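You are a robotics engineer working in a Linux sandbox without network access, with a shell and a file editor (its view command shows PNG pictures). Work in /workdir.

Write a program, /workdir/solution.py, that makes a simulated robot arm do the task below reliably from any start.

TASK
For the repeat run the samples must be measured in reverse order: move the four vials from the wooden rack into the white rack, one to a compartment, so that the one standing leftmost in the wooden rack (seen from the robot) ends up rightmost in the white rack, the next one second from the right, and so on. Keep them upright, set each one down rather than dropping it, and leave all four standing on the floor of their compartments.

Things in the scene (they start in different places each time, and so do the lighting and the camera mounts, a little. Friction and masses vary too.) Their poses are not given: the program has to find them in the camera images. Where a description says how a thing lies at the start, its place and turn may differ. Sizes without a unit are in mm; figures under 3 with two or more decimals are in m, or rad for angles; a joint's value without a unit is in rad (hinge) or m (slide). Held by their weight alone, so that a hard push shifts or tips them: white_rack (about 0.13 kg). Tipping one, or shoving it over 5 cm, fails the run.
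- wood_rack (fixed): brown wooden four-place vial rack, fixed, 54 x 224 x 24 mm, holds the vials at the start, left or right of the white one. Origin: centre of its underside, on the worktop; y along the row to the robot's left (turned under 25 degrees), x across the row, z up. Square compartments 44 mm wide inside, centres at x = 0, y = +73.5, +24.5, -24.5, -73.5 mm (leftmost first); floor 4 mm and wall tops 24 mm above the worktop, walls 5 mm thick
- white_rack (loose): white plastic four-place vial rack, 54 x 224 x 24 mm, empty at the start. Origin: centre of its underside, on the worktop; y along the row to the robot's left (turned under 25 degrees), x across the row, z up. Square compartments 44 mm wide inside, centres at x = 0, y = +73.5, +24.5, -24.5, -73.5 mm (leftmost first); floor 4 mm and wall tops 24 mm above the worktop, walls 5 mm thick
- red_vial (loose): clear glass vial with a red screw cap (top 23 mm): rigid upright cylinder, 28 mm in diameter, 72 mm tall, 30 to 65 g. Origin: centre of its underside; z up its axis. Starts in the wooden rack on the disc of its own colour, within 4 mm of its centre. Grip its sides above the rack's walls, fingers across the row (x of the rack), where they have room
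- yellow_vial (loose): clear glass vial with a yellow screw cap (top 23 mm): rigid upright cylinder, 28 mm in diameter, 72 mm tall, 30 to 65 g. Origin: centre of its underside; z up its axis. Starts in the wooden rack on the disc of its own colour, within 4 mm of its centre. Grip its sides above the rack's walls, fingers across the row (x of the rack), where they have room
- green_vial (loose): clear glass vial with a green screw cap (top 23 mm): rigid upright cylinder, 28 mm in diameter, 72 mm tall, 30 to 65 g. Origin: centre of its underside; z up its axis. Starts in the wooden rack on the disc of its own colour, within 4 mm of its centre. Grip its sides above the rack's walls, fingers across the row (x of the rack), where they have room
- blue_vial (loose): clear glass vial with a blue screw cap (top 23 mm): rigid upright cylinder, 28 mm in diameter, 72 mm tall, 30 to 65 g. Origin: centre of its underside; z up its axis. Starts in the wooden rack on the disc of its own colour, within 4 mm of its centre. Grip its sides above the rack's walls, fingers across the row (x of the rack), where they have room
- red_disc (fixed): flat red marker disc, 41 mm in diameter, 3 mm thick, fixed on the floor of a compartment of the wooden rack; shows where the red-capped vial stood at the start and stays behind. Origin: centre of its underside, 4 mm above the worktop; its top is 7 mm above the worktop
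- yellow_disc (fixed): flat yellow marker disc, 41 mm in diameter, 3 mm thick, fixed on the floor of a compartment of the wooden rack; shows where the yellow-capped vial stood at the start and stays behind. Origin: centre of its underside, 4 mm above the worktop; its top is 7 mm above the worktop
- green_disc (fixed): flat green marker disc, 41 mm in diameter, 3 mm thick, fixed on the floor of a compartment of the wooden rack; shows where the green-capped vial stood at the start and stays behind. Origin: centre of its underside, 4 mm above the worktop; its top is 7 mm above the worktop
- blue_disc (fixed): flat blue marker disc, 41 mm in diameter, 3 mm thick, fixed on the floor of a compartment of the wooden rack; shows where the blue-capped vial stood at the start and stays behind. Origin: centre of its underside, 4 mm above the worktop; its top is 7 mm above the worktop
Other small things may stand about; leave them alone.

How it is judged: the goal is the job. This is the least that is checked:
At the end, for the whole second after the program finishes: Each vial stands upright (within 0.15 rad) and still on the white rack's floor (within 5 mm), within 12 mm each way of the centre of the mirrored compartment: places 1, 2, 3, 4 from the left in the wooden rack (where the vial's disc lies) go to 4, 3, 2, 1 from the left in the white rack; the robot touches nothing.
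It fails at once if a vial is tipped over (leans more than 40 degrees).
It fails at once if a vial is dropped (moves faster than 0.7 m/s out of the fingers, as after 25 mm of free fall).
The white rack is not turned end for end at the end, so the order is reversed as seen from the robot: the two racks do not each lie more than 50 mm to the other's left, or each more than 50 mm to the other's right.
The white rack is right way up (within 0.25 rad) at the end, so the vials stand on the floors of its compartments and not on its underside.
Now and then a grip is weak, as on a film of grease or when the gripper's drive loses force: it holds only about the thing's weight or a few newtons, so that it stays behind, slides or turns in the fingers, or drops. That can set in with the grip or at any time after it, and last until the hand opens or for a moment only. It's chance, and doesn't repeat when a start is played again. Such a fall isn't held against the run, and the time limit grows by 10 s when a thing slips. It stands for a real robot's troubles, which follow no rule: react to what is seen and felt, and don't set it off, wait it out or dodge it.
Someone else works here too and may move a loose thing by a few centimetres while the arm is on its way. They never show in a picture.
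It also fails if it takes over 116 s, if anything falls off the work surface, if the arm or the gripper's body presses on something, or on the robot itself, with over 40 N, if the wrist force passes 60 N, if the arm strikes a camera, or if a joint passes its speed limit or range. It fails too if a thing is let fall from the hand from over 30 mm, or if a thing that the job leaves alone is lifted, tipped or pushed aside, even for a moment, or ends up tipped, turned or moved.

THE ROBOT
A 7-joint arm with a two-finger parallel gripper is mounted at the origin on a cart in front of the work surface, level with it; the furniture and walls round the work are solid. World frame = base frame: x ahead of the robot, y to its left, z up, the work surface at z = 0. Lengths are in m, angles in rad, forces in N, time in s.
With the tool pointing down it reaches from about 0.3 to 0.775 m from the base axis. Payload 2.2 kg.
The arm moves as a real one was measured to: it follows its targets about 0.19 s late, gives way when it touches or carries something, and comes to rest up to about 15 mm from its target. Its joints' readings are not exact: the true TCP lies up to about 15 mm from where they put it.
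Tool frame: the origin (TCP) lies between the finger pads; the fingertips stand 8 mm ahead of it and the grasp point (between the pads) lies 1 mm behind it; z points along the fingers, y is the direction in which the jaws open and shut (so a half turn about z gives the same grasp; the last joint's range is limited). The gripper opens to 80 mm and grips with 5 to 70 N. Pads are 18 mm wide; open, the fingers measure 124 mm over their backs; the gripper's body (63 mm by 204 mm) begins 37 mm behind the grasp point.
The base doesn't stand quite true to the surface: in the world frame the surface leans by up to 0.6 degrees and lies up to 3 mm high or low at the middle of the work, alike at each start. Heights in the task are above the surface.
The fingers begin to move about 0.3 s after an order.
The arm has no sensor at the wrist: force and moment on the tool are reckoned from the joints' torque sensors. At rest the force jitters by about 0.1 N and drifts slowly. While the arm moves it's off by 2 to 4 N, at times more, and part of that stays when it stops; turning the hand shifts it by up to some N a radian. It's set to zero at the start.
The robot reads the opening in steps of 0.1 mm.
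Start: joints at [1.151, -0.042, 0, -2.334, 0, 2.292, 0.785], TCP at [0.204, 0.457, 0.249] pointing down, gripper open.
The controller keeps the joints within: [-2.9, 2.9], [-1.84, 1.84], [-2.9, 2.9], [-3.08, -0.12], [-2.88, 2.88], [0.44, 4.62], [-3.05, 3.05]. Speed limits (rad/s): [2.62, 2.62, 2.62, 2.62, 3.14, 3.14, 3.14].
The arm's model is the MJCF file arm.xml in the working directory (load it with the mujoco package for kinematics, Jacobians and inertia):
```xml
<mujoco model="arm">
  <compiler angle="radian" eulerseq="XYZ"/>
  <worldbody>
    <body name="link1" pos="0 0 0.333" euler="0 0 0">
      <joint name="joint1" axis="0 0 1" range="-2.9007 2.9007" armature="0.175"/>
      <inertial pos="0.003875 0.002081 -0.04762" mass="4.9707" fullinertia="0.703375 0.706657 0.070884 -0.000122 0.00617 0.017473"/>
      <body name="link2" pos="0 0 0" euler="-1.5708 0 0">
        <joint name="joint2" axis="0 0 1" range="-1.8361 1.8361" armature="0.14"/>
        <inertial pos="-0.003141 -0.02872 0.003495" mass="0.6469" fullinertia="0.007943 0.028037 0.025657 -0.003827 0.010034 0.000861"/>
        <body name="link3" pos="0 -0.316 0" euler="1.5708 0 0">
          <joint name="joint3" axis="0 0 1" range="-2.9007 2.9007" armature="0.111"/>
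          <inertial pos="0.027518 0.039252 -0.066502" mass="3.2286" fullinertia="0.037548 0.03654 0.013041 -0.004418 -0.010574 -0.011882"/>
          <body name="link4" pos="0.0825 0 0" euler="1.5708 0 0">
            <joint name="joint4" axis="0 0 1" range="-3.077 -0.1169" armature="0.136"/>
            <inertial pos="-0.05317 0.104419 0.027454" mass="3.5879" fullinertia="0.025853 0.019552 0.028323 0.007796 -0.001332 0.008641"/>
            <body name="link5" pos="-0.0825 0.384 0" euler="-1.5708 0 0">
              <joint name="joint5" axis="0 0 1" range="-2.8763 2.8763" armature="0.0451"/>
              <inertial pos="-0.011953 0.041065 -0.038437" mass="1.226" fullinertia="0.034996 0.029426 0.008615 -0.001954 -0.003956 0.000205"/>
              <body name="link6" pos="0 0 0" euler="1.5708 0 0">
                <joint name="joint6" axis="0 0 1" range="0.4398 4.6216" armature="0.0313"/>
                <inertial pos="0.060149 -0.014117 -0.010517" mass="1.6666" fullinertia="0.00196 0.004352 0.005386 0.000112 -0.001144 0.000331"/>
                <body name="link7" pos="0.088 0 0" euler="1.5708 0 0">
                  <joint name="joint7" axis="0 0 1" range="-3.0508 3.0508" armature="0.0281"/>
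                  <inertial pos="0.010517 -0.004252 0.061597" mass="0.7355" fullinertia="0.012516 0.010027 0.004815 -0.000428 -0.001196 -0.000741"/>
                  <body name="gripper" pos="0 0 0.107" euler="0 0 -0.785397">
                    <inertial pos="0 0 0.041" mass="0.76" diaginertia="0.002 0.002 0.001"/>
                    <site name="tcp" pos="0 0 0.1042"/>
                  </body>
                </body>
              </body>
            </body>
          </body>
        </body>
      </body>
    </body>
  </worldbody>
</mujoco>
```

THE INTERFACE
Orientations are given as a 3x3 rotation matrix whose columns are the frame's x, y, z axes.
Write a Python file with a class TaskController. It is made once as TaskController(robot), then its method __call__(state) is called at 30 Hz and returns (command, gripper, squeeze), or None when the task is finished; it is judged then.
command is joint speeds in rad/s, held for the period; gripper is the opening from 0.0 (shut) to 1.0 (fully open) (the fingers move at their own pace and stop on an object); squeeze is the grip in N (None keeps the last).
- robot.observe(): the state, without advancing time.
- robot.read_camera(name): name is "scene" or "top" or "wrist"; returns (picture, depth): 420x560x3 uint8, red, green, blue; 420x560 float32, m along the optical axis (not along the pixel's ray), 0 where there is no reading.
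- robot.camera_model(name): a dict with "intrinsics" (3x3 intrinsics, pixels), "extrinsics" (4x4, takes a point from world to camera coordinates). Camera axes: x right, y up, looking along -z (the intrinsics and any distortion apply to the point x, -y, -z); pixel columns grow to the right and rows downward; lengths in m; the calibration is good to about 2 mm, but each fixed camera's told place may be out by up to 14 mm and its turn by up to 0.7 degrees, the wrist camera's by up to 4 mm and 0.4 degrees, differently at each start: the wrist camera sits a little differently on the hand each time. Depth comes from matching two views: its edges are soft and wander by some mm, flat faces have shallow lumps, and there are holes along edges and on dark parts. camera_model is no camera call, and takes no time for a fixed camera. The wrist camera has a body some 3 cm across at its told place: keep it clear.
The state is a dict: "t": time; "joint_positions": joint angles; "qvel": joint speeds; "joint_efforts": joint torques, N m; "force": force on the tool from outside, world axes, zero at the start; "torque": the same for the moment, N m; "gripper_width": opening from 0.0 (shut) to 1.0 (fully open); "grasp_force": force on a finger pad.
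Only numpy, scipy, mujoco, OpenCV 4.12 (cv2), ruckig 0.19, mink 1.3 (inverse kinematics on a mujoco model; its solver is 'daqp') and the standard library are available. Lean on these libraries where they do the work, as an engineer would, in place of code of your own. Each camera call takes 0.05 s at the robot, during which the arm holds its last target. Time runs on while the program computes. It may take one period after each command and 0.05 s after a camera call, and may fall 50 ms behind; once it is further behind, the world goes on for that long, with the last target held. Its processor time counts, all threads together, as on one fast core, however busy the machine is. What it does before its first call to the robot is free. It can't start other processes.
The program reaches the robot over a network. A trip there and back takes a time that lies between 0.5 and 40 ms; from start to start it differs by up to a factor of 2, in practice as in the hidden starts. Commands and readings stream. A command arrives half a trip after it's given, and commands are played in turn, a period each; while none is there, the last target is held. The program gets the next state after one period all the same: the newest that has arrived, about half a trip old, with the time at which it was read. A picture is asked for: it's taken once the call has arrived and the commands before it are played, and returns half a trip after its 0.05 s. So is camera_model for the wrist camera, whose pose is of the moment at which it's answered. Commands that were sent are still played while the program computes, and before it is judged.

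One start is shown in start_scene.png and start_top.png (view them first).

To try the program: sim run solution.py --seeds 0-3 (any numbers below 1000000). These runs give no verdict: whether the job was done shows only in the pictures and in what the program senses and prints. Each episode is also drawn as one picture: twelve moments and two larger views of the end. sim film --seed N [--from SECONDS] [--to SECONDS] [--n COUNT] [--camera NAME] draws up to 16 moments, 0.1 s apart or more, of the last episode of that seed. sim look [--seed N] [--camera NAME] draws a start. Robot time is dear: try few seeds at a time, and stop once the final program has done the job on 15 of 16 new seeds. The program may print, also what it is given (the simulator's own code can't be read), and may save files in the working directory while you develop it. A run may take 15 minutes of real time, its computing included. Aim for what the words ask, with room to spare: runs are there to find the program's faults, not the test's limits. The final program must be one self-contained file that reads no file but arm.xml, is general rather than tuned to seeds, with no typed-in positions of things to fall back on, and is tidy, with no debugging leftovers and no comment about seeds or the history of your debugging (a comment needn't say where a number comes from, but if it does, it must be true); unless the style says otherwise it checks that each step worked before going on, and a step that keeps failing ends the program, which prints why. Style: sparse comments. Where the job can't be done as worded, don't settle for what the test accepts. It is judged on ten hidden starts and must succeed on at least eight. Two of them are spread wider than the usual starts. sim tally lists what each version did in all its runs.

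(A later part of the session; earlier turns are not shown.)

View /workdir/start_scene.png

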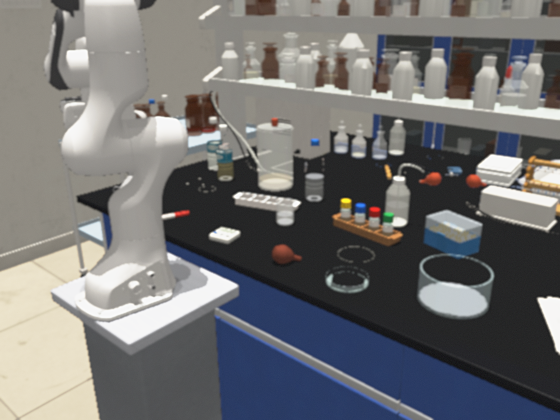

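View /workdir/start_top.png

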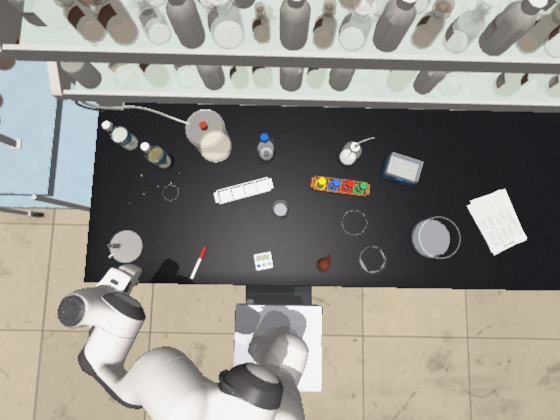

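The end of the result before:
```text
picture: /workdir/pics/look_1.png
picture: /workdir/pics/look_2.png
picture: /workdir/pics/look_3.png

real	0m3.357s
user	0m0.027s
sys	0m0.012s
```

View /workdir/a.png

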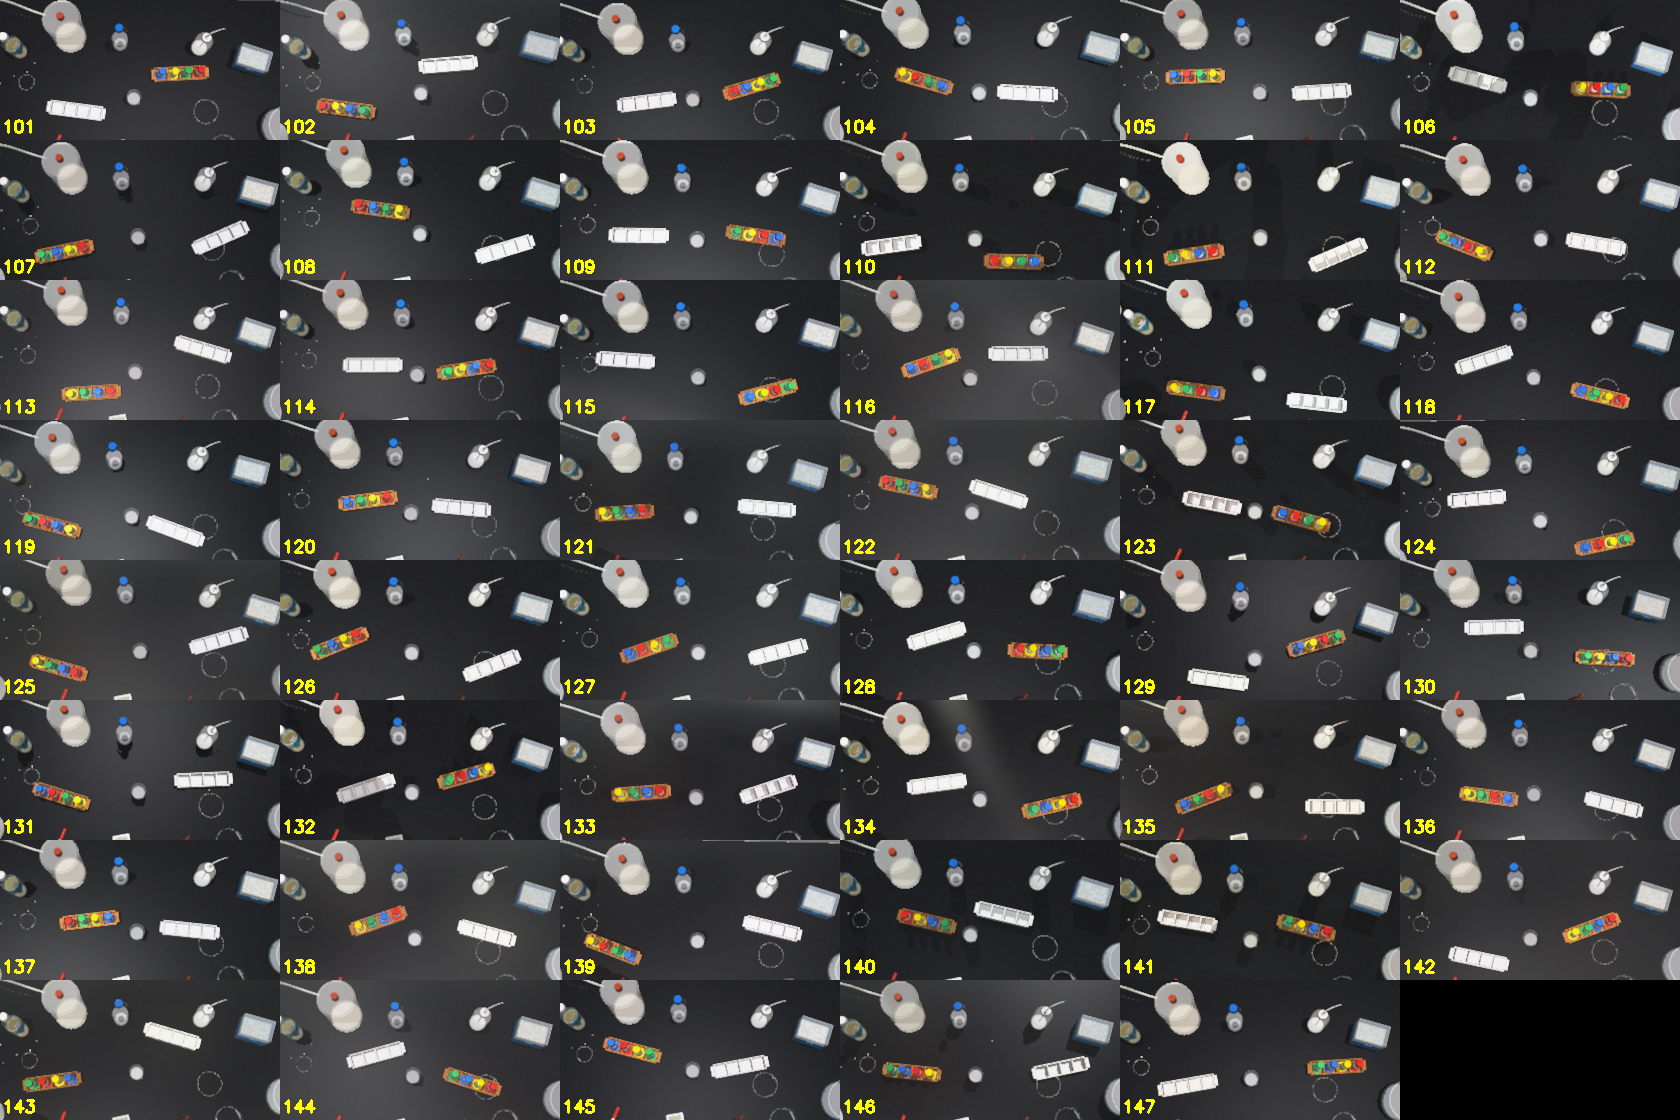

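```bash
cd /workdir; cat solution.py tail.py > dev.py; sim run dev.py --seeds 106,122,123,132,140,143,145 2>&1 | grep -v "stands in place\|order in\|drawn\|printed"
```

```text
seed 106: ran (68.17 s, 2.21 s of it while the program computed)
  peaks (forces smoothed over 0.04 s; joint_speed as a share of its limit): {'wrist_N': 3.41, 'joint_speed': 0.31}
      5.6 s    plan blue yaw -1 tilt 0 room 19
      5.6 s    plan green yaw -1 tilt 24 room 19
     33.5 s    plan blue yaw -1 tilt 0 room 19
     48.5 s    plan green yaw -1 tilt 12 room 17
     66.6 s  all four vials stand in the white rack in reverse order
    d/r_yrbg_20482.pkl [[-266.6, 7.0, 5.4, 12.1], [202.9, 3.9, 6.9, 8.6]] [[1.2, -0.3, -1.0], [0.1, -0.0, -0.8], [0.8, 0.5, -0.5], [-0.1, 0.3, -0.8]] [[1.0, -0.0], [0.0, -0.0], [0.0, 1.0], [-1.0, 3.0]]
seed 122: ran (67.42 s, 3.36 s of it while the program computed)
  peaks (forces smoothed over 0.04 s; joint_speed as a share of its limit): {'wrist_N': 4.01, 'joint_speed': 0.52}; upsets: ['white_rack was moved 25 mm at 3.4 s']
      6.3 s    plan red yaw 27 tilt 12 room 21
      6.3 s    plan green yaw 32 tilt 35 room 15
      6.3 s    plan blue yaw -28 tilt -24 room 16
      6.3 s    plan red yaw 27 tilt 12 room 21
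     21.4 s    plan green yaw 32 tilt 35 room 15
     36.3 s    plan blue yaw -28 tilt -24 room 16
     65.7 s  all four vials stand in the white rack in reverse order
    d/r_rgby_20479.pkl [[-127.3, 18.2, 7.0, 10.1], [242.0, 18.2, 7.0, 8.0]] [[0.7, 0.9, 0.0], [0.2, 1.3, 0.0], [0.3, -0.3, -0.0], [0.9, 0.4, -0.4]] [[2.0, 1.0], [-1.0, 0.0], [0.0, -2.0], [1.0, 3.0]]
seed 123: ran (63.44 s, 2.49 s of it while the program computed)
  peaks (forces smoothed over 0.04 s; joint_speed as a share of its limit): {'wrist_N': 3.18, 'joint_speed': 0.32}; upsets: ['white_rack was moved 18 mm at 2.2 s']
     61.9 s  all four vials stand in the white rack in reverse order
    d/r_brgy_20481.pkl [[-176.0, -6.0, -15.0, 6.5], [157.4, -6.0, -15.0, 4.5]] [[0.9, 0.6, -0.5], [1.1, 0.1, -0.4], [0.9, 0.3, -0.4], [1.0, 0.3, -0.4]] [[1.0, -1.0], [1.0, -0.0], [-0.0, 1.0], [1.0, 3.0]]
seed 132: ran (65.53 s, 2.56 s of it while the program computed)
  peaks (forces smoothed over 0.04 s; joint_speed as a share of its limit): {'wrist_N': 2.23, 'joint_speed': 0.42}
     64.0 s  all four vials stand in the white rack in reverse order
    d/r_grby_20482.pkl [[-208.7, -5.2, 6.3, 11.5], [175.2, -6.0, 9.2, 8.0]] [[0.4, 0.1, -0.9], [0.9, 0.4, -0.6], [0.4, 0.3, -0.8], [1.0, 0.2, -0.7]] [[-0.0, -0.0], [1.0, -1.0], [0.0, -0.0], [0.0, 2.0]]
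seed 140: ran (61.73 s, 2.02 s of it while the program computed)
  peaks (forces smoothed over 0.04 s; joint_speed as a share of its limit): {'wrist_N': 3.12, 'joint_speed': 0.36}; upsets: ['white_rack was moved 17 mm at 2.7 s']
     60.1 s  all four vials stand in the white rack in reverse order
    d/r_rybg_20547.pkl [[-109.0, 11.0, -4.3, 9.5], [167.7, 11.0, -4.3, 7.2]] [[0.9, 1.4, -0.1], [1.2, 0.8, -0.1], [0.5, 1.2, -0.2], [0.4, 0.9, 0.2]] [[1.0, -0.0], [1.0, -0.0], [0.0, 1.0], [-1.0, 2.0]]
seed 143: ran (67.18 s, 2.51 s of it while the program computed)
  peaks (forces smoothed over 0.04 s; joint_speed as a share of its limit): {'wrist_N': 2.63, 'joint_speed': 0.32}
      6.9 s    plan green yaw 8 tilt 0 room 20
      6.9 s    plan green yaw 8 tilt 0 room 20
     65.7 s  all four vials stand in the white rack in reverse order
    d/r_gryb_20556.pkl [[-141.0, 3.6, -4.0, 10.5], [327.4, 3.0, -6.6, 6.7]] [[-0.1, 0.4, -0.2], [0.3, 0.9, -0.2], [-0.1, 0.6, -0.2], [0.2, 0.5, -0.2]] [[0.0, -2.0], [1.0, -1.0], [-0.0, 0.0], [0.0, 2.0]]
seed 145: ran (68.47 s, 2.59 s of it while the program computed)
  peaks (forces smoothed over 0.04 s; joint_speed as a share of its limit): {'wrist_N': 3.55, 'joint_speed': 0.48}
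      6.9 s    plan red yaw -42 tilt -12 room 21
     22.4 s    plan red yaw -42 tilt -12 room 21
     67.0 s  all four vials stand in the white rack in reverse order
    d/r_bryg_20552.pkl [[-182.7, 9.0, -12.7, 9.8], [234.8, 7.0, -9.2, 7.5]] [[0.1, 0.7, -0.1], [1.2, 0.3, -0.1], [1.2, 0.8, 0.1], [0.8, 0.0, -0.2]] [[1.0, -2.0], [1.0, -2.0], [2.0, -1.0], [-0.0, 0.0]]
7 run
```

```bash
cd /workdir; sed -n 1,480p solution.py
```

```bash
cd /workdir; sed -n '481,$p' solution.py
```

```bash
cd /workdir; sim tally; awk 'length>120{print FILENAME":"FNR}' solution.py
```

```text
"""Move four vials from the wooden rack into the white rack, in reverse order.

The top camera gives the layout and a map of the things to keep clear of. The wrist camera
guides and checks every grip and set-down. A hand pose is (x, y, z, yaw, tilt): at yaw 0 the
jaws open along world x with the camera on the left; tilt leans the hand about the jaw axis.
"""
from collections import deque
from dataclasses import dataclass
from functools import cache
from itertools import permutations

import cv2
import mink
import mujoco
import numpy as np
import ruckig
from scipy import ndimage
from scipy.optimize import least_squares

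DT = 1 / 30
UP = np.array([0.0, 0.0, 1.0])

SLOT_Y = np.array([0.0735, 0.0245, -0.0245, -0.0735])
RACK_HALF = np.array([0.027, 0.112])
TEMPLATE_HALF = np.array([0.10, 0.135])
WALL_X, WALL_Y = 0.0245, np.arange(-2, 3) * 0.049
WALL_TOP, RACK_FLOOR, DISC_TOP = 0.024, 0.004, 0.007
RADIUS, LENGTH, CAP = 0.014, 0.072, 0.023
HUES = {"red": (0, 7), "yellow": (28, 9), "green": (70, 18), "blue": (106, 16)}

JAW_MAX, JAW_OPEN, SQUEEZE = 0.080, 0.046, 25.0
PAD_CORNER = np.array([0.0085, 0.0, -0.0125])
FRICTION_PLAY = np.array([3.5, 5.5, 2, 7, 8, 11, 10]) * 1e-3
SPEED_LIMIT = np.array([2.62] * 4 + [3.14] * 3)

HOVER = 0.112  # height of the empty hand over the worktop
CARRY = 0.094  # height of a carried vial's base
ROOMY, TIGHT = 0.020, 0.002  # clearances: wanted, least
FAST, LIFT, GENTLE, CREEP = 0.35, 0.16, 0.10, 0.035
MAX_TILT = 1.0
TRIES = 6


class Retry(Exception):
    """A step did not work, and the hand is empty."""


class Astray(Retry):
    """The vial has to be looked for."""


class Failure(Exception):
    """The job cannot go on."""


def turn(angle):
    c, s = np.cos(angle), np.sin(angle)
    return np.array([[c, -s], [s, c]])


def orientation(pose):
    cy, sy, ct, st = np.cos(pose[3]), np.sin(pose[3]), np.cos(pose[4]), np.sin(pose[4])
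    return np.array([[-sy * ct, cy, sy * st], [cy * ct, sy, -cy * st], [-st, 0, -ct]])


def at_height(pose, z):
    return np.r_[pose[:2], z, pose[3:]]


def unit(v):
    return v / np.linalg.norm(v)


def plane_z(plane, p):
    return plane[0] * p[..., 0] + plane[1] * p[..., 1] + plane[2]


@dataclass
class Rack:
    xy: np.ndarray
    yaw: float
    plane: tuple = (0.0, 0.0, 0.0)

    def local(self, points):
        return (points[..., :2] - self.xy) @ turn(self.yaw)

    def covers(self, points, margin=0.0):
        return (np.abs(self.local(points)) < RACK_HALF + margin).all(-1)

    def slot(self, index):
        xy = self.xy + turn(self.yaw)[:, 1] * SLOT_Y[index]
        return np.r_[xy, plane_z(self.plane, xy) + RACK_FLOOR]

    def distance(self, points):
        beside = np.maximum(np.abs(self.local(points)) - RACK_HALF, 0)
        above = np.maximum(points[..., 2] - plane_z(self.plane, points) - WALL_TOP, 0)
        return np.hypot(np.linalg.norm(beside, axis=-1), above)


@dataclass
class Vial:
    top: np.ndarray
    axis: np.ndarray

    @property
    def base(self):
        return self.top - LENGTH * self.axis

    @property
    def lean(self):
        return np.arccos(np.clip(self.axis[2], -1, 1))

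    def placed(self, position, rotation):
        return Vial(position + rotation @ self.top, rotation @ self.axis)

    def distance(self, points):
        """Signed distance from the vial's surface."""
        d = self.top - points
        along = d @ self.axis
        side = np.linalg.norm(d - along[..., None] * self.axis, axis=-1) - RADIUS
        end = np.abs(along - LENGTH / 2) - LENGTH / 2
        return np.hypot(np.maximum(side, 0), np.maximum(end, 0)) + np.minimum(np.maximum(side, end), 0)


def back_project(depth, intrinsics, camera):
    rows, cols = np.indices(depth.shape, dtype=np.float32)
    x = (cols - np.float32(intrinsics[0, 2])) / np.float32(intrinsics[0, 0])
    y = (rows - np.float32(intrinsics[1, 2])) / np.float32(intrinsics[1, 1])
    camera = camera.astype(np.float32)
    return np.stack([x * depth, -y * depth, -depth], -1) @ camera[:3, :3].T + camera[:3, 3]


class View:
    """A picture as world points, with their heights above the worktop."""

    def __init__(self, picture, depth, intrinsics, camera):
        self.valid = depth > 0
        self.eye = camera[:3, 3]
        self.points = back_project(depth, intrinsics, camera)
        self.hsv = cv2.cvtColor(picture, cv2.COLOR_RGB2HSV)
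        self.plane = self.fit_worktop()
        self.height = self.points[..., 2] - plane_z(self.plane, self.points)

    def fit_worktop(self):
        p = self.points[::6, ::6][(self.valid & (self.hsv[..., 2] < 110))[::6, ::6]].astype(float)
        p = p[(np.abs(p[:, 2]) < 0.05) & (p[:, 0] > 0.25) & (p[:, 0] < 0.9) & (np.abs(p[:, 1]) < 0.6)]
        if len(p) < 100:
            raise Failure("the worktop is not in view")
        design = np.c_[p[:, :2], np.ones(len(p))]
        plane = np.array([0, 0, np.median(p[:, 2])])
        for band in (0.012, 0.006, 0.004, 0.003):
            near = np.abs(design @ plane - p[:, 2]) < band
            plane = np.linalg.lstsq(design[near], p[near, 2], rcond=None)[0]
        return plane

    def coloured(self, colour):
        hue, spread = HUES[colour]
        off = np.abs((self.hsv[..., 0].astype(np.int16) - hue + 90) % 180 - 90)
        chroma = self.hsv[..., 1] / np.float32(255) * self.hsv[..., 2]
        return self.valid & (off <= spread) & (self.hsv[..., 1] > 60) & (chroma > 30)

    def around(self, centre, reach):
        return (self.valid & (np.abs(self.points[..., 0] - centre[0]) < reach)
                & (np.abs(self.points[..., 1] - centre[1]) < reach))


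def rasterise(xy, values, origin, shape, cell):
    index = np.round((xy - origin) / cell).astype(int)
    inside = ((index >= 0) & (index < shape)).all(1)
    flat = np.ravel_multi_index(index[inside].T, shape)
    total = np.bincount(flat, values[inside], np.prod(shape)).reshape(shape).astype(np.float32)
    count = np.bincount(flat, minlength=np.prod(shape)).reshape(shape).astype(np.float32)
    return cv2.GaussianBlur(total, (0, 0), 0.8) / (cv2.GaussianBlur(count, (0, 0), 0.8) + 0.01)


def match_rack(evidence, origin, cell, template, yaws, guess=None):
    """Score and pose of the best fit of template(x, y) to the evidence; a near tie goes to the guess."""
    half = (TEMPLATE_HALF / cell).astype(int)
    grid = (np.moveaxis(np.indices(2 * half + 1), 0, -1) - half) * cell
    centres = origin + (np.moveaxis(np.indices(evidence.shape - 2 * half), 0, -1) + half) * cell
    favour = 1 + 0.15 * (np.linalg.norm(centres - guess.xy, axis=-1) < 0.012) if guess else 1
    best = (-np.inf, None)
    for yaw in yaws:
        local = np.abs(grid @ turn(yaw))
        pattern = template(local[..., 0], local[..., 1]).astype(np.float32)
        scores = favour * cv2.matchTemplate(evidence, pattern, cv2.TM_CCORR) / pattern[pattern > 0].sum()
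        peak = np.unravel_index(scores.argmax(), scores.shape)
        if scores[peak] > best[0]:
            best = (scores[peak], Rack(centres[peak], yaw))
    return best


def footprint(x, y):
    outside = np.maximum(x - RACK_HALF[0], y - RACK_HALF[1])
    inner, ring = outside < 0, (outside >= 0) & (outside < 0.018)
    return inner - ring * (inner.sum() / ring.sum())


def wall_distance(x, y):
    """Distance from the middle lines of a rack's walls, for x, y >= 0."""
    long_wall = np.hypot(x - WALL_X, np.maximum(y - WALL_Y[-1], 0))
    nearest = np.minimum(np.round(y / WALL_Y[3]) * WALL_Y[3], WALL_Y[-1])
    return np.minimum(long_wall, np.hypot(np.maximum(x - WALL_X, 0), y - nearest))


def walls(x, y):
    handle = (x < 0.017) & (y > WALL_Y[-1]) & (y < RACK_HALF[1] - 0.003)
    return (wall_distance(x, y) < 0.0025) | handle


def find_racks(view):
    """The wooden and the white rack in the top camera's picture."""
    origin, shape, cell = np.array([0.20, -0.65]), (225, 434), 0.003
    saturation, value = view.hsv[..., 1] / 255, view.hsv[..., 2] / 255
    cues = {"wooden": saturation * value * (view.height < 0.095),
            "white": (1 - saturation) * value * (view.height < 0.04)}
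    seen = view.valid & (np.abs(view.height) < 0.3)
    racks = []
    for name, cue in cues.items():
        evidence = rasterise(view.points[seen][:, :2], cue[seen], origin, shape, cell)
        score, rack = match_rack(evidence, origin, cell, footprint, np.radians(np.arange(-36, 37, 2)))
        if score < 0.08:
            raise Retry(f"cannot see the {name} rack")
        racks.append(rack)
    return racks


def read_order(view, wood):
    """Cap colours in the wooden rack, leftmost first."""
    order = [None] * 4
    above = wood.covers(view.points, 0.005) & (view.height > 0.045) & (view.height < 0.1)
    for colour in HUES:
        caps = view.points[above & view.coloured(colour)]
        if len(caps) >= 5:
            order[np.abs(np.median(wood.local(caps)[:, 1]) - SLOT_Y).argmin()] = colour
    if None in order:
        raise Retry(f"cannot tell the order of the vials: {order}")
    return order


def fit_rack(view, guess, reach=0.09):
    """A rack within reach of the guess, from its wall tops in a wrist picture; None if not made out."""
    cell = 0.002
    half = ((TEMPLATE_HALF + reach) / cell).astype(int)
    origin, shape = guess.xy - cell * half, tuple(2 * half + 1)
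    near = view.around(guess.xy, 0.23)
    tops = near & (np.abs(view.height - WALL_TOP) < 0.003) & (view.hsv[..., 2] > 45)
    seen = tops | (near & (view.height < 0.006))
    evidence = rasterise(view.points[seen][:, :2], 2.0 * tops[seen] - 1, origin, shape, cell)
    score, rack = match_rack(evidence, origin, cell, walls, guess.yaw + np.radians(np.arange(-24, 25, 3)), guess)
    points = view.points[tops].astype(float)
    points = points[::len(points) // 2000 + 1]

    def misfit(p, chosen):
        return wall_distance(*np.abs(Rack(p[:2], p[2]).local(chosen)).T)

    p = np.r_[rack.xy, rack.yaw]
    for band in (0.006, 0.004):
        x, y = Rack(p[:2], p[2]).local(points).T
        on_wall = (misfit(p, points) < band) & (np.abs(y) < WALL_Y[-1] - 0.008)
        for along in (y, -y):
            # An end wall merges with its handle, so it is told by its inner edge.
            end = (np.abs(np.abs(x) - 0.014) < 0.005) & (np.abs(along - WALL_Y[-1] - 0.002) < 0.012)
            if end.sum() > 20:
                on_wall |= end & (along < np.percentile(along[end], 2) + 0.005)
        if on_wall.sum() < 150:
            return None
        p = least_squares(misfit, p, args=(points[on_wall],), x_scale=[1, 1, 10], max_nfev=12).x
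    rack = Rack(p[:2], p[2], view.plane)
    cells = origin + cell * np.moveaxis(np.indices(shape), 0, -1)
    under_walls = evidence[walls(*np.moveaxis(np.abs(rack.local(cells)), -1, 0))]
    return rack if score > 0.12 and (under_walls > 0.3).sum() > 3 * (under_walls < -0.3).sum() else None


def fit_vial(points, guess, upright):
    """Fit the vial's shape to points on it; None if they do not fit."""
    if len(points) < 50:
        return None
    points = points[::len(points) // 1200 + 1].astype(float)
    across = np.linalg.svd(guess.axis[None])[2][1:]

    def vial(p):
        return Vial(p[:3], guess.axis if upright else unit(guess.axis + 30 * p[3:] @ across))

    start = guess.top if upright else np.r_[guess.top, 0, 0]
    fit = least_squares(lambda p: vial(p).distance(points), start.astype(float),
                        loss="cauchy", f_scale=0.001, x_scale=0.01, max_nfev=25)
    return vial(fit.x) if np.median(np.abs(fit.fun)) < 0.0015 else None


def find_standing(view, colour, near, reach):
    caps = view.coloured(colour) & view.around(near, reach) & (view.height > 0.05) & (view.height < 0.11)
    if caps.sum() < 100:
        return None
    points = view.points[caps]
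    top = np.percentile(points[:, 2], 92)
    centre = np.median(points[points[:, 2] > top - 0.003], axis=0)
    vial = fit_vial(points, Vial(centre, UP), upright=True)
    if vial is None or np.linalg.norm(vial.top - centre) > RADIUS or abs(vial.top[2] - top) > 0.004:
        return None
    return vial if vial.top[2] - plane_z(view.plane, vial.top) > LENGTH - 0.005 else None


def find_fallen(view, colour, near, reach):
    """A vial that lies or leans: try directions from its cap, then fit the best."""
    raised = view.valid & (view.height > 0.010) & (view.height < 0.11)
    caps = raised & view.coloured(colour) & view.around(near, reach)
    _, labels, stats, _ = cv2.connectedComponentsWithStats(caps.astype(np.uint8))
    sizes = stats[1:, cv2.CC_STAT_AREA]
    if not (sizes >= 150).any():
        return None
    cap = view.points[labels == 1 + sizes.argmax()]
    middle = cap.mean(0) - 0.009 * unit(view.eye - cap.mean(0))
    points = view.points[raised & view.around(middle, LENGTH)]
    points = points[::len(points) // 2500 + 1]
    axes = [np.r_[np.sin(lean) * np.cos(heading), np.sin(lean) * np.sin(heading), np.cos(lean)]
            for lean in np.radians([25, 45, 60, 75, 90]) for heading in np.radians(np.arange(0, 360, 10))]
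    vial = max((Vial(middle + axis * CAP / 2, axis) for axis in axes),
               key=lambda v: (np.abs(v.distance(points)) < 0.004).sum())
    for band in (0.007, 0.003):
        vial = vial and fit_vial(points[np.abs(vial.distance(points)) < band], vial, upright=False)
    if vial is None or np.median(np.abs(vial.distance(cap))) > 0.002:
        return None
    # The shape alone can slide along its axis; the cap's ends pin it.
    ends = np.percentile((cap - vial.top) @ vial.axis, [3, 97])
    vial.top = vial.top + vial.axis * (ends.mean() + CAP / 2)
    return vial if np.linalg.norm(vial.top - middle) < CAP else None


def find_vial(view, colour, near, reach=0.07):
    return find_standing(view, colour, near, reach) or find_fallen(view, colour, near, reach)


def find_held(view, colour, position, rotation, guess):
    """The vial between the fingers, in the tool frame."""
    near = view.around(position, 0.09) & (view.height > WALL_TOP + 0.004)
    points = (view.points[near] - position) @ rotation
    between = (np.abs(points[:, 1]) < RADIUS - 0.002) & (guess.distance(points) < 0.03)
    is_cap = view.coloured(colour)[near] & between
    if is_cap.sum() < 100:
        return None
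    top = guess.top + guess.axis * np.percentile((points[is_cap] - guess.top) @ guess.axis, 90)
    vial = Vial(top, guess.axis)
    for band in (0.012, 0.004):
        vial = vial and fit_vial(points[between & (vial.distance(points) < band)], vial, upright=False)
    return vial


def box(x, y, z, step):
    """Points on a box's faces."""
    axes = [np.linspace(a, b, int(np.ceil((b - a) / step)) + 1) for a, b in (x, y, z)]
    points = np.stack(np.meshgrid(*axes, indexing="ij"), -1)
    outer = np.ones(points.shape[:3], bool)
    outer[1:-1, 1:-1, 1:-1] = False
    return points[outer]


def hand_shape(camera):
    """Points on the open fingers, the gripper's body, the camera and the wrist, in the tool frame."""
    gap = JAW_OPEN / 2
    finger = np.r_[box((-0.009, 0.009), (gap, gap + 0.015), (-0.014, 0.008), 0.008),
                   box((-0.011, 0.011), (gap + 0.004, gap + 0.026), (-0.038, -0.014), 0.011)]
    body = box((-0.0315, 0.0315), (-0.102, 0.102), (-0.105, -0.038), 0.012)
    lens = camera + box(*[(-0.017, 0.017)] * 3, 0.017)
    wrist = box((-0.045, 0.07), (-0.045, 0.045), (-0.28, -0.105), 0.025)
    return np.r_[finger, finger * [1, -1, 1], body, lens, wrist]


def fallen_grip(vial, side, share, skew):
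    """A hand pose across a fallen vial's cap, leaning by a share of the vial's lean; side is the camera's."""
    point = vial.top - 0.014 * vial.axis + 0.003 * UP
    yaw = np.arctan2(-side * vial.axis[0], side * vial.axis[1]) + skew
    middle = np.arctan2(point[1], point[0]) - np.pi / 4
    return np.r_[point, middle + (yaw - middle + np.pi) % (2 * np.pi) - np.pi, side * share * vial.lean]


class Clutter:
    """Distance from everything on the bench but the racks and vials, in the top camera's frame."""
    ORIGIN, SHAPE, CELL = np.array([0.18, -0.66, 0.0]), (170, 330, 75), 0.004

    def __init__(self, view, racks, arm_points):
        on_arm = np.zeros(view.valid.shape, bool)
        high = view.valid & (view.height > 0.15)
        on_arm[high] = (np.linalg.norm(view.points[high][:, None] - arm_points, axis=-1) < 0.15).any(1)
        solid = view.valid & (view.height > 0.014) & ~ndimage.binary_dilation(on_arm, iterations=6)
        for rack in racks:
            solid &= ~(rack.covers(view.points, 0.012) & (view.height < 0.1))
        solid = ndimage.binary_opening(solid, np.ones((2, 2)))
        index = np.round((view.points[solid][:, :2] - self.ORIGIN[:2]) / self.CELL).astype(int)
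        inside = ((index >= 0) & (index < self.SHAPE[:2])).all(1)
        heights = np.full(self.SHAPE[:2], -1.0)
        np.maximum.at(heights, tuple(index[inside].T), view.height[solid][inside])
        free = np.arange(self.SHAPE[2]) * self.CELL > ndimage.grey_closing(heights, 3)[..., None]
        self.field = ndimage.distance_transform_edt(free, self.CELL).astype(np.float32)

    def distance(self, points):
        index = (points.reshape(-1, 3) - self.ORIGIN) / self.CELL
        return ndimage.map_coordinates(self.field, index.T, order=1, mode="nearest").reshape(points.shape[:-1])


def trajectory(waypoints, speed):
    """Poses, one per period, through the waypoints with slightly rounded corners."""
    legs, start = [], 0.0
    for step in np.diff(waypoints, axis=0):
        length = max(np.linalg.norm(step[:3]), 0.3 * np.abs(step[3:]).max())
        if length < 1e-5:
            continue
        request, leg = ruckig.InputParameter(1), ruckig.Trajectory(1)
        request.current_position, request.target_position = [0.0], [length]
        request.max_velocity, request.max_acceleration, request.max_jerk = [speed], [0.9], [6.0]
        ruckig.Ruckig(1).calculate(request, leg)
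        legs.append((start, leg, step / length))
        start += max(leg.duration - 0.2, leg.duration / 2)
    end = max((begin + leg.duration for begin, leg, _ in legs), default=0.0)
    times = np.arange(1, end / DT + 2) * DT
    poses = np.tile(waypoints[0], (len(times), 1))
    for begin, leg, direction in legs:
        poses += np.outer([leg.at_time(t)[0][0] for t in np.clip(times - begin, 0, leg.duration)], direction)
    return poses


class Arm:
    """Follows hand poses, making up for the friction in the joints. Its moves are generators."""

    def __init__(self):
        self.model = mujoco.MjModel.from_xml_path("arm.xml")
        self.data = mujoco.MjData(self.model)
        self.config = mink.Configuration(self.model)
        self.reach = mink.FrameTask("tcp", "site", position_cost=1.0, orientation_cost=0.5)
        self.posture = mink.PostureTask(self.model, cost=[0, 0, 0.01, 0, 0, 0, 0])
        self.posture.set_target(np.zeros(7))
        self.limits = [mink.ConfigurationLimit(self.model, min_distance_from_limits=0.06)]
        self.play, self.trim = np.zeros(7), np.zeros(7)
        self.jaws = JAW_MAX

    def begin(self, state):
        self.state = state
        self.wanted = state["joint_positions"].copy()
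        self.sent, self.expected = self.wanted.copy(), self.wanted.copy()
        self.history = deque([self.wanted], maxlen=5)
        position, rotation = self.tool()
        self.pose = np.r_[position, np.arctan2(rotation[1, 1], rotation[0, 1]), 0.0]

    def tool(self):
        self.data.qpos[:] = self.state["joint_positions"]
        mujoco.mj_kinematics(self.model, self.data)
        return self.data.site_xpos[0].copy(), self.data.site_xmat[0].reshape(3, 3).copy()

    def skeleton(self):
        tip = self.tool()[0]
        joints = np.vstack([self.data.xpos, tip])
        return np.linspace(joints[:-1], joints[1:], 4).reshape(-1, 3)

    @property
    def width(self):
        return self.state["gripper_width"] * JAW_MAX

    def solve(self, pose, q, steps=2):
        self.config.update(q)
        self.reach.set_target(
            mink.SE3.from_rotation_and_translation(mink.SO3.from_matrix(orientation(pose)), pose[:3]))
        for _ in range(steps):
            v = mink.solve_ik(self.config, [self.reach, self.posture], 1.0, "daqp", 1e-5, limits=self.limits)
            self.config.integrate_inplace(v, 1.0)
        return self.config.q

    def command(self):
        # Errors are taken against a model of the arm's lag, and trusted only at low speed.
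        self.history.append(self.wanted)
        advance = 0.3 * (self.history[0] - self.expected)
        self.expected += advance
        trust = 1 / (1 + (np.abs(advance).max() / DT / 0.07) ** 2)
        error = np.clip(trust * (self.expected - self.state["joint_positions"]), -0.03, 0.03)
        self.trim = np.clip(self.trim + 3 * DT * (error - (1 - trust) * self.trim), -0.03, 0.03)
        target = self.wanted + self.play + self.trim + 0.7 * error
        speeds = np.clip((target - self.sent) / DT, -0.7 * SPEED_LIMIT, 0.7 * SPEED_LIMIT)
        self.sent += speeds * DT
        return speeds, self.jaws / JAW_MAX, SQUEEZE

    def can_reach(self, pose):
```

```text
        q = self.wanted
        for step in np.linspace(self.pose, pose, 12):
            q = self.solve(step, q, steps=3)
        return np.linalg.norm(self.reach.compute_error(self.config)) < 0.003

    def aim(self, pose):
        """Head for a pose close by, in as many periods as the joints need."""
        goal = self.solve(pose, self.wanted)
        periods = int(np.abs((goal - self.wanted) / (0.6 * SPEED_LIMIT * DT)).max()) + 1
        self.pose = pose
        for q in np.linspace(self.wanted, goal, periods + 1)[1:]:
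            self.play = np.clip(self.play + 3 * (q - self.wanted), -FRICTION_PLAY, FRICTION_PLAY)
            self.wanted = q
            yield

    def halt(self):
        """Stop pressing on: stay where the hand is."""
        yield from self.aim(np.r_[self.tool()[0], self.pose[3:]])

    def follow(self, poses, stop=lambda: False):
        """False if stop() cut the move short."""
        for pose in poses:
            if stop():
                return False
            yield from self.aim(pose)
        for tick in range(20):
            if stop():
                return False
            if tick >= 8 and np.abs(self.state["qvel"]).max() < 0.02:
                break
            yield
        return True

    def move(self, pose, speed, stop=lambda: False):
        return (yield from self.follow(trajectory([self.pose, pose], speed), stop))

    def descend(self, pose, speed, force):
        """Line up over a pose and go down to it; False if a force stops the hand first."""
        way = trajectory([self.pose, at_height(pose, self.pose[2]), pose], speed)
        arrived = yield from self.follow(way, self.pushed(force))
        if not arrived:
            yield from self.halt()
        return arrived

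    def converge(self, tolerance=0.002):
        for _ in range(24):
            if np.linalg.norm(self.tool()[0] - self.pose[:3]) < tolerance:
                break
            yield

    def wait(self, seconds):
        for _ in range(round(seconds / DT)):
            yield

    def pushed(self, limit):
        """A test for a force above the limit, counted from now."""
        rest = self.state["force"].copy()
        return lambda: np.linalg.norm(self.state["force"] - rest) > limit

    def set_jaws(self, width):
        self.jaws = width
        last, still = self.width, 0
        for tick in range(50):
            yield
            still = still + 1 if abs(self.width - last) < 0.0003 else 0
            last = self.width
            if abs(self.width - width) < 0.002 or (tick > 14 and still >= 3):
                return


class TaskController:
    def __init__(self, robot):
        self.robot = robot
        self.arm = Arm()
        self.arm.begin(robot.observe())
        self.home = self.arm.pose
        self.held = None
        self.script = self.run()

    def __call__(self, state):
        self.arm.state = state
        try:
            next(self.script)
        except StopIteration:
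            return None
        except (Failure, Retry) as error:
            print(f"Stopped: {error}")
            return None
        return self.arm.command()

    def say(self, text):
        print(f"{self.arm.state['t']:5.1f} s  {text}")

    # Seeing

    def tool_matrix(self):
        matrix = np.eye(4)
        matrix[:3, 3], matrix[:3, :3] = self.arm.tool()
        return matrix

    def calibrate_wrist(self):
        """Correct the wrist camera's told place by where it sees the open finger pads."""
        model = self.robot.camera_model("wrist")
        self.intrinsics = model["intrinsics"]
        self.mount = np.linalg.inv(model["extrinsics"] @ self.tool_matrix())
        picture, depth = self.robot.read_camera("wrist")
        points, corners = back_project(depth, self.intrinsics, self.mount), []
        for side in (-1, 1):
            finger = (depth > 0) & (np.abs(points - [0, side * 0.045, -0.008]) < [0.02, 0.015, 0.014]).all(-1)
            if finger.sum() < 300:
                raise Retry("the wrist camera cannot see the fingers")
            value = picture[finger].max(-1)
            pad = points[finger][value <= cv2.threshold(value, 0, 255, cv2.THRESH_OTSU)[0]]
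            corners.append([np.percentile(pad[:, 0], 90), side * np.percentile(side * pad[:, 1], 3),
                            np.percentile(pad[:, 2], 3)])
        self.mount[:3, 3] += np.clip(PAD_CORNER - np.mean(corners, axis=0), -0.005, 0.005)
        self.hand = hand_shape(self.mount[:3, 3])

    def look(self):
        picture, depth = self.robot.read_camera("wrist")
        self.arm.state = self.robot.observe()
        return View(picture, depth, self.intrinsics, self.tool_matrix() @ self.mount)

    def overview(self):
        model = self.robot.camera_model("top")
        return View(*self.robot.read_camera("top"), model["intrinsics"], np.linalg.inv(model["extrinsics"]))

    def read_layout(self):
        self.calibrate_wrist()
        view = self.overview()
        self.racks = dict(zip(("wooden", "white"), find_racks(view)))
        self.order = read_order(view, self.racks["wooden"])
        self.clutter = Clutter(view, self.racks.values(), self.arm.skeleton())
        self.first_view = view
        self.anchors = np.zeros((1, 4))
        self.vials = {}
        yield

    def survey(self):
        """See both racks from the wrist, and tie the top camera's map to the arm's frame."""
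        mapped = dict(self.racks)
        yield from self.inspect("white")
        yield from self.inspect("wooden")
        shifts = {name: rack.xy - mapped[name].xy for name, rack in self.racks.items()}
        if np.linalg.norm(shifts["white"] - shifts["wooden"]) > 0.012:
            shifts["white"] = shifts["wooden"]
        self.anchors = np.array(sorted((rack.xy[1], *shifts[name], plane_z(rack.plane, rack.xy))
                                       for name, rack in self.racks.items()))
        for i, colour in enumerate(self.order):
            self.vials[colour] = Vial(self.racks["wooden"].slot(i) + UP * (LENGTH + DISC_TOP - RACK_FLOOR), UP)

    def inspect(self, name):
        """Go where the whole rack is in view and measure it; returns that view."""
        rack = self.racks[name]
        for along in (-0.03, 0.02, -0.07):
            yield from self.travel(self.viewpoint(rack.xy + along * turn(rack.yaw)[:, 1], rack.yaw))
            view = self.look()
            seen = fit_rack(view, rack)
            if seen:
                self.update_rack(name, seen)
                return view
        raise Failure(f"cannot find the {name} rack")

    def update_rack(self, name, rack):
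        """Take a new measurement of a rack; the vials in it go along."""
        old, self.racks[name] = self.racks[name], rack
        for vial in self.vials.values():
            if old.covers(vial.top):
                vial.top[:2] = rack.xy + turn(rack.yaw) @ old.local(vial.top)

    def search(self, colour):
        """Find a vial that is not where it should be: under the hand, or else with the top camera."""
        self.vials.pop(colour, None)
        yield from self.let_go()
        yield from self.arm.wait(0.5)
        vial = find_standing(self.look(), colour, self.arm.pose, 0.12)
        if vial is None:
            yield from self.travel(self.home)
            place = self.spot_cap(colour)
            yield from self.travel(self.viewpoint(place - [0, 0.03], 0.0))
            vial = find_vial(self.look(), colour, place, 0.05)
        if vial is None:
            raise Astray(f"cannot make out how the {colour} vial lies")
        self.vials[colour] = vial
        self.say(f"found the {colour} vial, leaning {np.degrees(vial.lean):.0f} degrees")

    def spot_cap(self, colour):
        view = self.overview()
        known = ndimage.binary_dilation(self.first_view.coloured(colour), iterations=2)
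        in_wood = self.racks["wooden"].covers(view.points + self.shift(self.racks["wooden"].xy[1]), 0.005)
        caps = view.coloured(colour) & np.where(in_wood, view.height > 0.03, ~known & (view.height > 0.005))
        labels, count = ndimage.label(caps & (view.height < 0.11))
        sizes = np.bincount(labels.ravel())[1:]
        if count == 0 or sizes.max() < 8:
            raise Astray(f"cannot see the {colour} vial")
        place = np.median(view.points[labels == 1 + sizes.argmax()], axis=0)
        return (place + self.shift(place[1]))[:2]

    # Planning

    def shift(self, y):
        """Where the map's origin lies in the arm's frame, at each y."""
        return np.stack([np.interp(y, self.anchors[:, 0], column) for column in self.anchors.T[1:]], -1)

    def worktop(self, point):
        return self.shift(point[1])[2]

    def room(self, poses, ignore=None):
        """The hand's clearance in each pose. Gaps to what the wrist camera has measured count double."""
        poses = np.asarray(poses)
        rotations = np.array([orientation(pose) for pose in poses])
        points = self.hand @ rotations.transpose(0, 2, 1) + poses[:, None, :3]
        on_map = points - self.shift(poses[:, 1])[:, None]
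        low = on_map[..., 2] < HOVER
        things = [*self.racks.values(), *(vial for colour, vial in self.vials.items() if colour != ignore)]
        gaps = on_map[..., 2].copy()
        for thing in things:
            gaps[low] = np.minimum(gaps[low], thing.distance(points[low]))
        return np.minimum(self.clutter.distance(on_map), 2 * gaps).min(1)

    def viewpoint(self, xy, yaw):
        poses = [np.r_[xy - [back, 0], 0.21, yaw, 0.0] for back in np.arange(0, 0.16, 0.02)]
        return poses[np.minimum(self.room(poses), 0.05).argmax()]

    def best_turn(self, point, tilt, rack, colour):
        """The hand pose at a point that has room and is nearest to across the row: merit, pose, room."""
        offsets = np.radians(np.arange(-90, 91, 5))
        poses = [np.r_[point, rack.yaw + offset, tilt] for offset in offsets]
        room = self.room(poses, colour)
        merit = np.minimum(room, ROOMY) - 0.004 * np.abs(offsets) - (room < TIGHT)
        best = merit.argmax()
        return merit[best], poses[best], room[best]

    def plan_grip(self, colour, slot):
        """A grip with room both where the vial stands and where it goes, and that room."""
        vial, white = self.vials[colour], self.racks["white"]
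        if vial.lean > 0.2:
            return self.plan_righting(colour)
        source = white if white.covers(vial.top) else self.racks["wooden"]
        best = (-np.inf, None, 0.0)
        for tilt in np.radians([0, 12, -12, 24, -24, 35, -35]):
            below = (0.020 - 0.017 * abs(tilt)) * UP
            merit, pose, room = self.best_turn(vial.top - below, tilt, source, colour)
            goal_merit, _, goal_room = self.best_turn(white.slot(slot) + LENGTH * UP - below, tilt, white, colour)
            merit = min(merit, goal_merit) - 0.012 * abs(tilt)
            if merit > best[0]:
                best = (merit, pose, min(room, goal_room))
            if best[0] > 0.85 * ROOMY:
                break
        return best[1:]

    def plan_sequence(self):
        """Colours in the order of moving: from the left, unless another order leaves the hand more room."""
        start = self.vials

        @cache
        def room(i, moved):
            self.vials = dict(start)
            for j in moved:
                self.vials[self.order[j]] = Vial(self.racks["white"].slot(3 - j) + LENGTH * UP, UP)
            return self.plan_grip(self.order[i], 3 - i)[1]

        best = (-np.inf, None)
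        for sequence in permutations(range(4)):
            least = min(room(i, frozenset(sequence[:k])) for k, i in enumerate(sequence))
            if least > best[0] + 0.001:
                best = (least, sequence)
            if least > 0.6 * ROOMY:
                break
        self.vials = start
        return [self.order[i] for i in best[1]]

    def plan_righting(self, colour):
        """A grip on a fallen vial, and its room: at best one that leans half the way the vial does."""
        vial = self.vials[colour]
        for shares in ((0.5, 0.42), (0.2, 0.0)):
            poses = [fallen_grip(vial, side, share, skew)
                     for skew in np.radians([0, 10, -10]) for share in shares for side in (-1, 1)]
            room = self.room(poses, colour)
            for need in (0.007, TIGHT):
                for pose, clearance in zip(poses, room):
                    if clearance >= need and self.arm.can_reach(pose):
                        return pose, clearance
        return poses[0], 0.0

    def plan_laying(self, colour):
        """The hand pose that lays the held vial in the open, where there is room to right it."""
        tilt = self.upright_tilt()
        side = -np.sign(tilt)
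        axis = np.r_[turn(-0.35) @ [0, -1], 0]
        vials = [Vial(np.r_[x, y, self.worktop((x, y)) + RADIUS], axis)
                 for x in np.arange(0.40, 0.58, 0.03) for y in np.arange(-0.33, 0.30, 0.03)]
        poses = [np.r_[vial.top, fallen_grip(vial, side, 0, 0)[3], tilt + side * np.pi / 2] for vial in vials]
        for pose in poses:
            pose[:3] -= orientation(pose) @ self.held.top
        lifted = np.r_[poses, [fallen_grip(vial, -1, 0.5, 0) for vial in vials]] + [0, 0, 0.008, 0, 0]
        room = self.room(lifted, colour).reshape(2, -1).min(0)
        bases = np.array([vial.base for vial in vials])
        gaps = [self.clutter.distance(bases - self.shift(bases[:, 1])),
                *(rack.distance(bases) for rack in self.racks.values())]
        room = np.minimum(room, np.min(gaps, axis=0) - 2 * RADIUS)
        if room.max() < 0.01:
            raise Failure(f"there is no open place to right the {colour} vial")
        return poses[room.argmax()]

    def travel(self, goal, ignore=None):
        """Go to a pose above the vials, bending the way towards the robot where things stand in it."""
        start = self.arm.pose
        need = min(1.5 * ROOMY, 0.9 * self.room([start, goal], ignore).min())
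        best = (-np.inf, None)
        for lift in (0.0, 0.06):
            for limit in max(start[0], goal[0]) - np.arange(0, 0.21, 0.03):
                if best[0] >= need or (limit < 0.33 and best[1] is not None):
                    break
                vias = [np.r_[min(pose[0], limit), pose[1], pose[2] + lift, pose[3:]] for pose in (start, goal)]
                poses = trajectory([start, *vias, goal], FAST)
                room = self.room(poses[::2], ignore).min()
                if room > best[0]:
                    best = (room, poses)
        if best[0] < min(need, TIGHT):
            raise Failure("there is no free way for the hand")
        bumped = self.arm.pushed(20)
        if not (yield from self.arm.follow(best[1], lambda: bumped() or self.lost())):
            if self.lost():
                raise Astray("the vial slipped out of the fingers")
            yield from self.arm.halt()
            raise Failure("the hand ran into something")

    # Handling

    def rise(self, height, stop=lambda: False):
        z = max(self.worktop(self.arm.pose) + height, self.arm.pose[2])
        return (yield from self.arm.move(at_height(self.arm.pose, z), LIFT, stop))

    def let_go(self):
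        yield from self.arm.set_jaws(JAW_OPEN)
        self.held = None
        if self.arm.width < 2 * RADIUS + 0.008:
            raise Failure("the gripper does not open")
        yield from self.rise(HOVER)

    def lost(self):
        return self.held is not None and self.arm.width < 2 * RADIUS - 0.005

    def weak(self):
        return self.arm.state["grasp_force"] < 0.5 * SQUEEZE

    def held_vial(self):
        return self.held.placed(*self.arm.tool())

    def carry_height(self):
        return CARRY + np.linalg.norm(self.held.base)

    def check_hold(self, colour, view):
        """Measure the vial in the fingers; returns how far it has moved in them."""
        if self.lost():
            raise Astray(f"the {colour} vial slipped out of the fingers")
        seen = find_held(view, colour, *self.arm.tool(), self.held)
        if seen is None:
            self.say(f"the {colour} vial is felt between the fingers but not made out")
            return 0.0
        moved = np.linalg.norm(seen.base - self.held.base)
        self.held = seen
        return moved

    def approach(self, colour, slot):
        """Bring the open fingers round the vial's cap."""
        arm = self.arm
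        arm.jaws = JAW_OPEN
        grip, room = self.plan_grip(colour, slot)
        if room < TIGHT:
            raise Failure(f"there is no room for the hand to move the {colour} vial")
        planned = self.vials[colour]
        offset = grip[:3] - planned.top

        def aim_at_vial():
            vial = find_vial(self.look(), colour, planned.top)
            if vial is None:
                raise Astray(f"the {colour} vial is not where it was")
            self.vials[colour] = vial
            if np.linalg.norm(vial.top - planned.top) > 0.010 or vial.axis @ planned.axis < 0.97:
                raise Retry(f"the {colour} vial has moved")
            return np.r_[vial.top + offset, grip[3:]]

        yield from self.travel(at_height(grip, self.worktop(grip) + HOVER))
        if not (yield from arm.descend(aim_at_vial(), GENTLE, 8)):
            raise Retry(f"the hand touched something on its way to the {colour} vial")
        yield from arm.converge()
        grip = aim_at_vial()
        if np.linalg.norm(grip[:3] - arm.tool()[0]) > 0.0025:
            yield from arm.move(grip, CREEP)
            yield from arm.converge()

    def pick(self, colour):
        arm, vial = self.arm, self.vials[colour]
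        yield from arm.set_jaws(0.0)
        if abs(arm.width - 2 * RADIUS) > 0.004 or self.weak():
            raise Retry(f"no firm grip on the {colour} vial")
        position, rotation = arm.tool()
        self.held = Vial((vial.top - position) @ rotation * [1, 0, 1], unit(vial.axis @ rotation * [1, 0, 1]))
        standing = vial.lean < 0.2
        firm = yield from self.rise(self.carry_height(), lambda: standing and self.weak())
        if not firm:
            yield from arm.halt()
            yield from arm.wait(0.3)
        slid = self.check_hold(colour, self.look()) > 0.006
        if standing and (slid or not firm):
            if self.held_vial().base[2] > vial.base[2] + 0.03:
                yield from arm.descend(self.holding_at(vial.base + 0.015 * UP, arm.pose[3]), LIFT, 8)
            if (yield from self.set_down(colour, vial.base)):
                raise Retry(f"the grip on the {colour} vial was weak; it is back down for a new one")
            yield from self.rise(self.carry_height())

    def upright_tilt(self):
        return np.arctan2(-self.held.axis[0], -self.held.axis[2])

    def holding_at(self, base, yaw):
        """The hand pose that stands the held vial upright on a point."""
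        pose = np.r_[base, yaw, self.upright_tilt()]
        pose[:3] -= orientation(pose) @ self.held.base
        return pose

    def place(self, colour, name, slot):
        """Stand the held vial in a compartment; False if the hand has no room there."""
        arm = self.arm

        def over_slot(height):
            return self.holding_at(self.racks[name].slot(slot) + (height - RACK_FLOOR) * UP, yaw)

        def rack_stayed(close_up):
            # Close up the compartments look alike, and a fresh inspection outweighs a half-hidden view.
            view = self.look()
            self.check_hold(colour, view)
            rack = fit_rack(view, self.racks[name], 0.022 if close_up else 0.09)
            agrees = rack is not None and np.linalg.norm(rack.slot(slot) - self.racks[name].slot(slot)) < 0.007
            if agrees and not close_up:
                self.update_rack(name, rack)
            return agrees or inspected

        inspected = False
        for _ in range(TRIES):
            pose = self.holding_at(self.racks[name].slot(slot), self.racks[name].yaw)
            _, pose, room = self.best_turn(pose[:3], pose[4], self.racks[name], colour)
            if room < TIGHT:
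                return False
            yaw = pose[3]
            yield from self.travel(over_slot(CARRY), colour)
            if rack_stayed(close_up=False) and (yield from arm.descend(over_slot(WALL_TOP + 0.010), GENTLE, 8)):
                yield from arm.converge()
                if rack_stayed(close_up=True) and (yield from self.set_down(colour, self.racks[name].slot(slot))):
                    self.vials[colour] = Vial(self.held_vial().top, UP)
                    yield from self.let_go()
                    return True
            self.say(f"the {name} rack is not as expected; looking again")
            yield from self.rise(self.carry_height())
            yield from self.inspect(name)
            inspected = True
        raise Failure(f"cannot set the {colour} vial down in the {name} rack")

    def set_down(self, colour, spot):
        """Lower the held vial onto a spot; True once it is seen to be at that height."""
        for _ in range(2):
            yield from self.arm.descend(self.holding_at(spot - 0.0015 * UP, self.arm.pose[3]), CREEP, 6)
            yield from self.arm.halt()
            self.check_hold(colour, self.look())
            if self.held_vial().base[2] - spot[2] < 0.0025:
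                return True
        return False

    def lay_aside(self, colour):
        pose = self.plan_laying(colour)
        yield from self.travel(at_height(pose, self.arm.pose[2]), colour)
        self.check_hold(colour, self.look())
        if (yield from self.arm.descend(at_height(pose, pose[2] + 0.02), GENTLE, 8)):
            yield from self.arm.descend(pose, CREEP, 6)
        self.vials[colour] = self.held_vial()
        if min(self.held_vial().top[2], self.held_vial().base[2]) > self.worktop(pose) + RADIUS + 0.005:
            raise Failure(f"cannot lay the {colour} vial down")
        yield from self.let_go()

    def in_place(self, colour, slot):
        vial, white = self.vials[colour], self.racks["white"]
        offset = white.local(vial.top) - [0, SLOT_Y[slot]]
        return vial.lean < 0.1 and np.abs(offset).max() < 0.010 and abs(vial.base[2] - white.slot(slot)[2]) < 0.004

    def transfer(self, colour, slot):
        try:
            if colour not in self.vials:
                yield from self.search(colour)
            if not self.in_place(colour, slot):
                yield from self.approach(colour, slot)
                yield from self.pick(colour)
                if abs(self.upright_tilt()) > MAX_TILT:
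                    yield from self.lay_aside(colour)
                    raise Retry(f"laid the {colour} vial in the open, to right it from there")
                if not (yield from self.place(colour, "white", slot)):
                    if (yield from self.place(colour, "wooden", self.order.index(colour))):
                        raise Retry(f"no room at the white rack with this grip on the {colour} vial")
                    raise Failure(f"there is no room to set the {colour} vial down")
                self.vials[colour] = find_standing(self.look(), colour, self.vials[colour].top, 0.07)
                if self.vials[colour] is None:
                    raise Astray(f"the {colour} vial is not standing where it was put")
                if not self.in_place(colour, slot):
                    raise Retry(f"the {colour} vial is not in its compartment")
        except Retry as error:
            if isinstance(error, Astray):
                self.vials.pop(colour, None)
            yield from self.let_go()
            raise
        self.say(f"the {colour} vial stands in place {slot + 1}")

    def review(self):
        """Look the white rack over; returns the colours that are not in their places."""
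        view = yield from self.inspect("white")
        wrong = []
        for i, colour in enumerate(self.order):
            vial = find_standing(view, colour, self.racks["white"].xy, 0.12)
            if vial:
                self.vials[colour] = vial
            else:
                del self.vials[colour]
            if not (vial and self.in_place(colour, 3 - i)):
                wrong.append(colour)
        return wrong

    def retried(self, step, *args):
        for _ in range(TRIES):
            try:
                return (yield from step(*args))
            except Retry as error:
                self.say(error)
                reason = error
                yield
        raise Failure(f"{TRIES} tries failed, the last with: {reason}")

    def run(self):
        yield from self.retried(self.read_layout)
        self.say(f"order in the wooden rack: {', '.join(self.order)}")
        yield from self.retried(self.survey)
        to_do = self.plan_sequence()
        for _ in range(3):
            for colour in to_do:
                yield from self.retried(self.transfer, colour, 3 - self.order.index(colour))
            to_do = yield from self.retried(self.review)
            if not to_do:
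                self.say("all four vials stand in the white rack in reverse order")
                return
        raise Failure(f"not in place after three rounds: {', '.join(to_do)}")
```

```text
version 1, probe.py: 8 runs, on seeds 0-7; peak wrist force 0 N, highest fall 0 mm, largest shift of a thing to be left alone 0 mm
version 2, probe2.py: 1 runs, on seeds 0; peak wrist force 1 N, highest fall 0 mm, largest shift of a thing to be left alone 0 mm
version 3, dev.py: 1 runs, on seeds 0; peak wrist force 7 N, highest fall 0 mm, largest shift of a thing to be left alone 0 mm
version 4, dev.py: 5 runs, on seeds 0,3-6; peak wrist force 6 N, highest fall 0 mm, largest shift of a thing to be left alone 0 mm
version 5, dev.py: 6 runs, on seeds 4-5,8-11; peak wrist force 7 N, highest fall 0 mm, largest shift of a thing to be left alone 0 mm
version 6, dev.py: 8 runs, on seeds 12-19; peak wrist force 4 N, highest fall 0 mm, largest shift of a thing to be left alone 0 mm
version 7, dev.py: 7 runs, on seeds 106,122-123,132,140,143,145; peak wrist force 4 N, highest fall 0 mm, largest shift of a thing to be left alone 0 mm
The program as it stands hasn't run.
```

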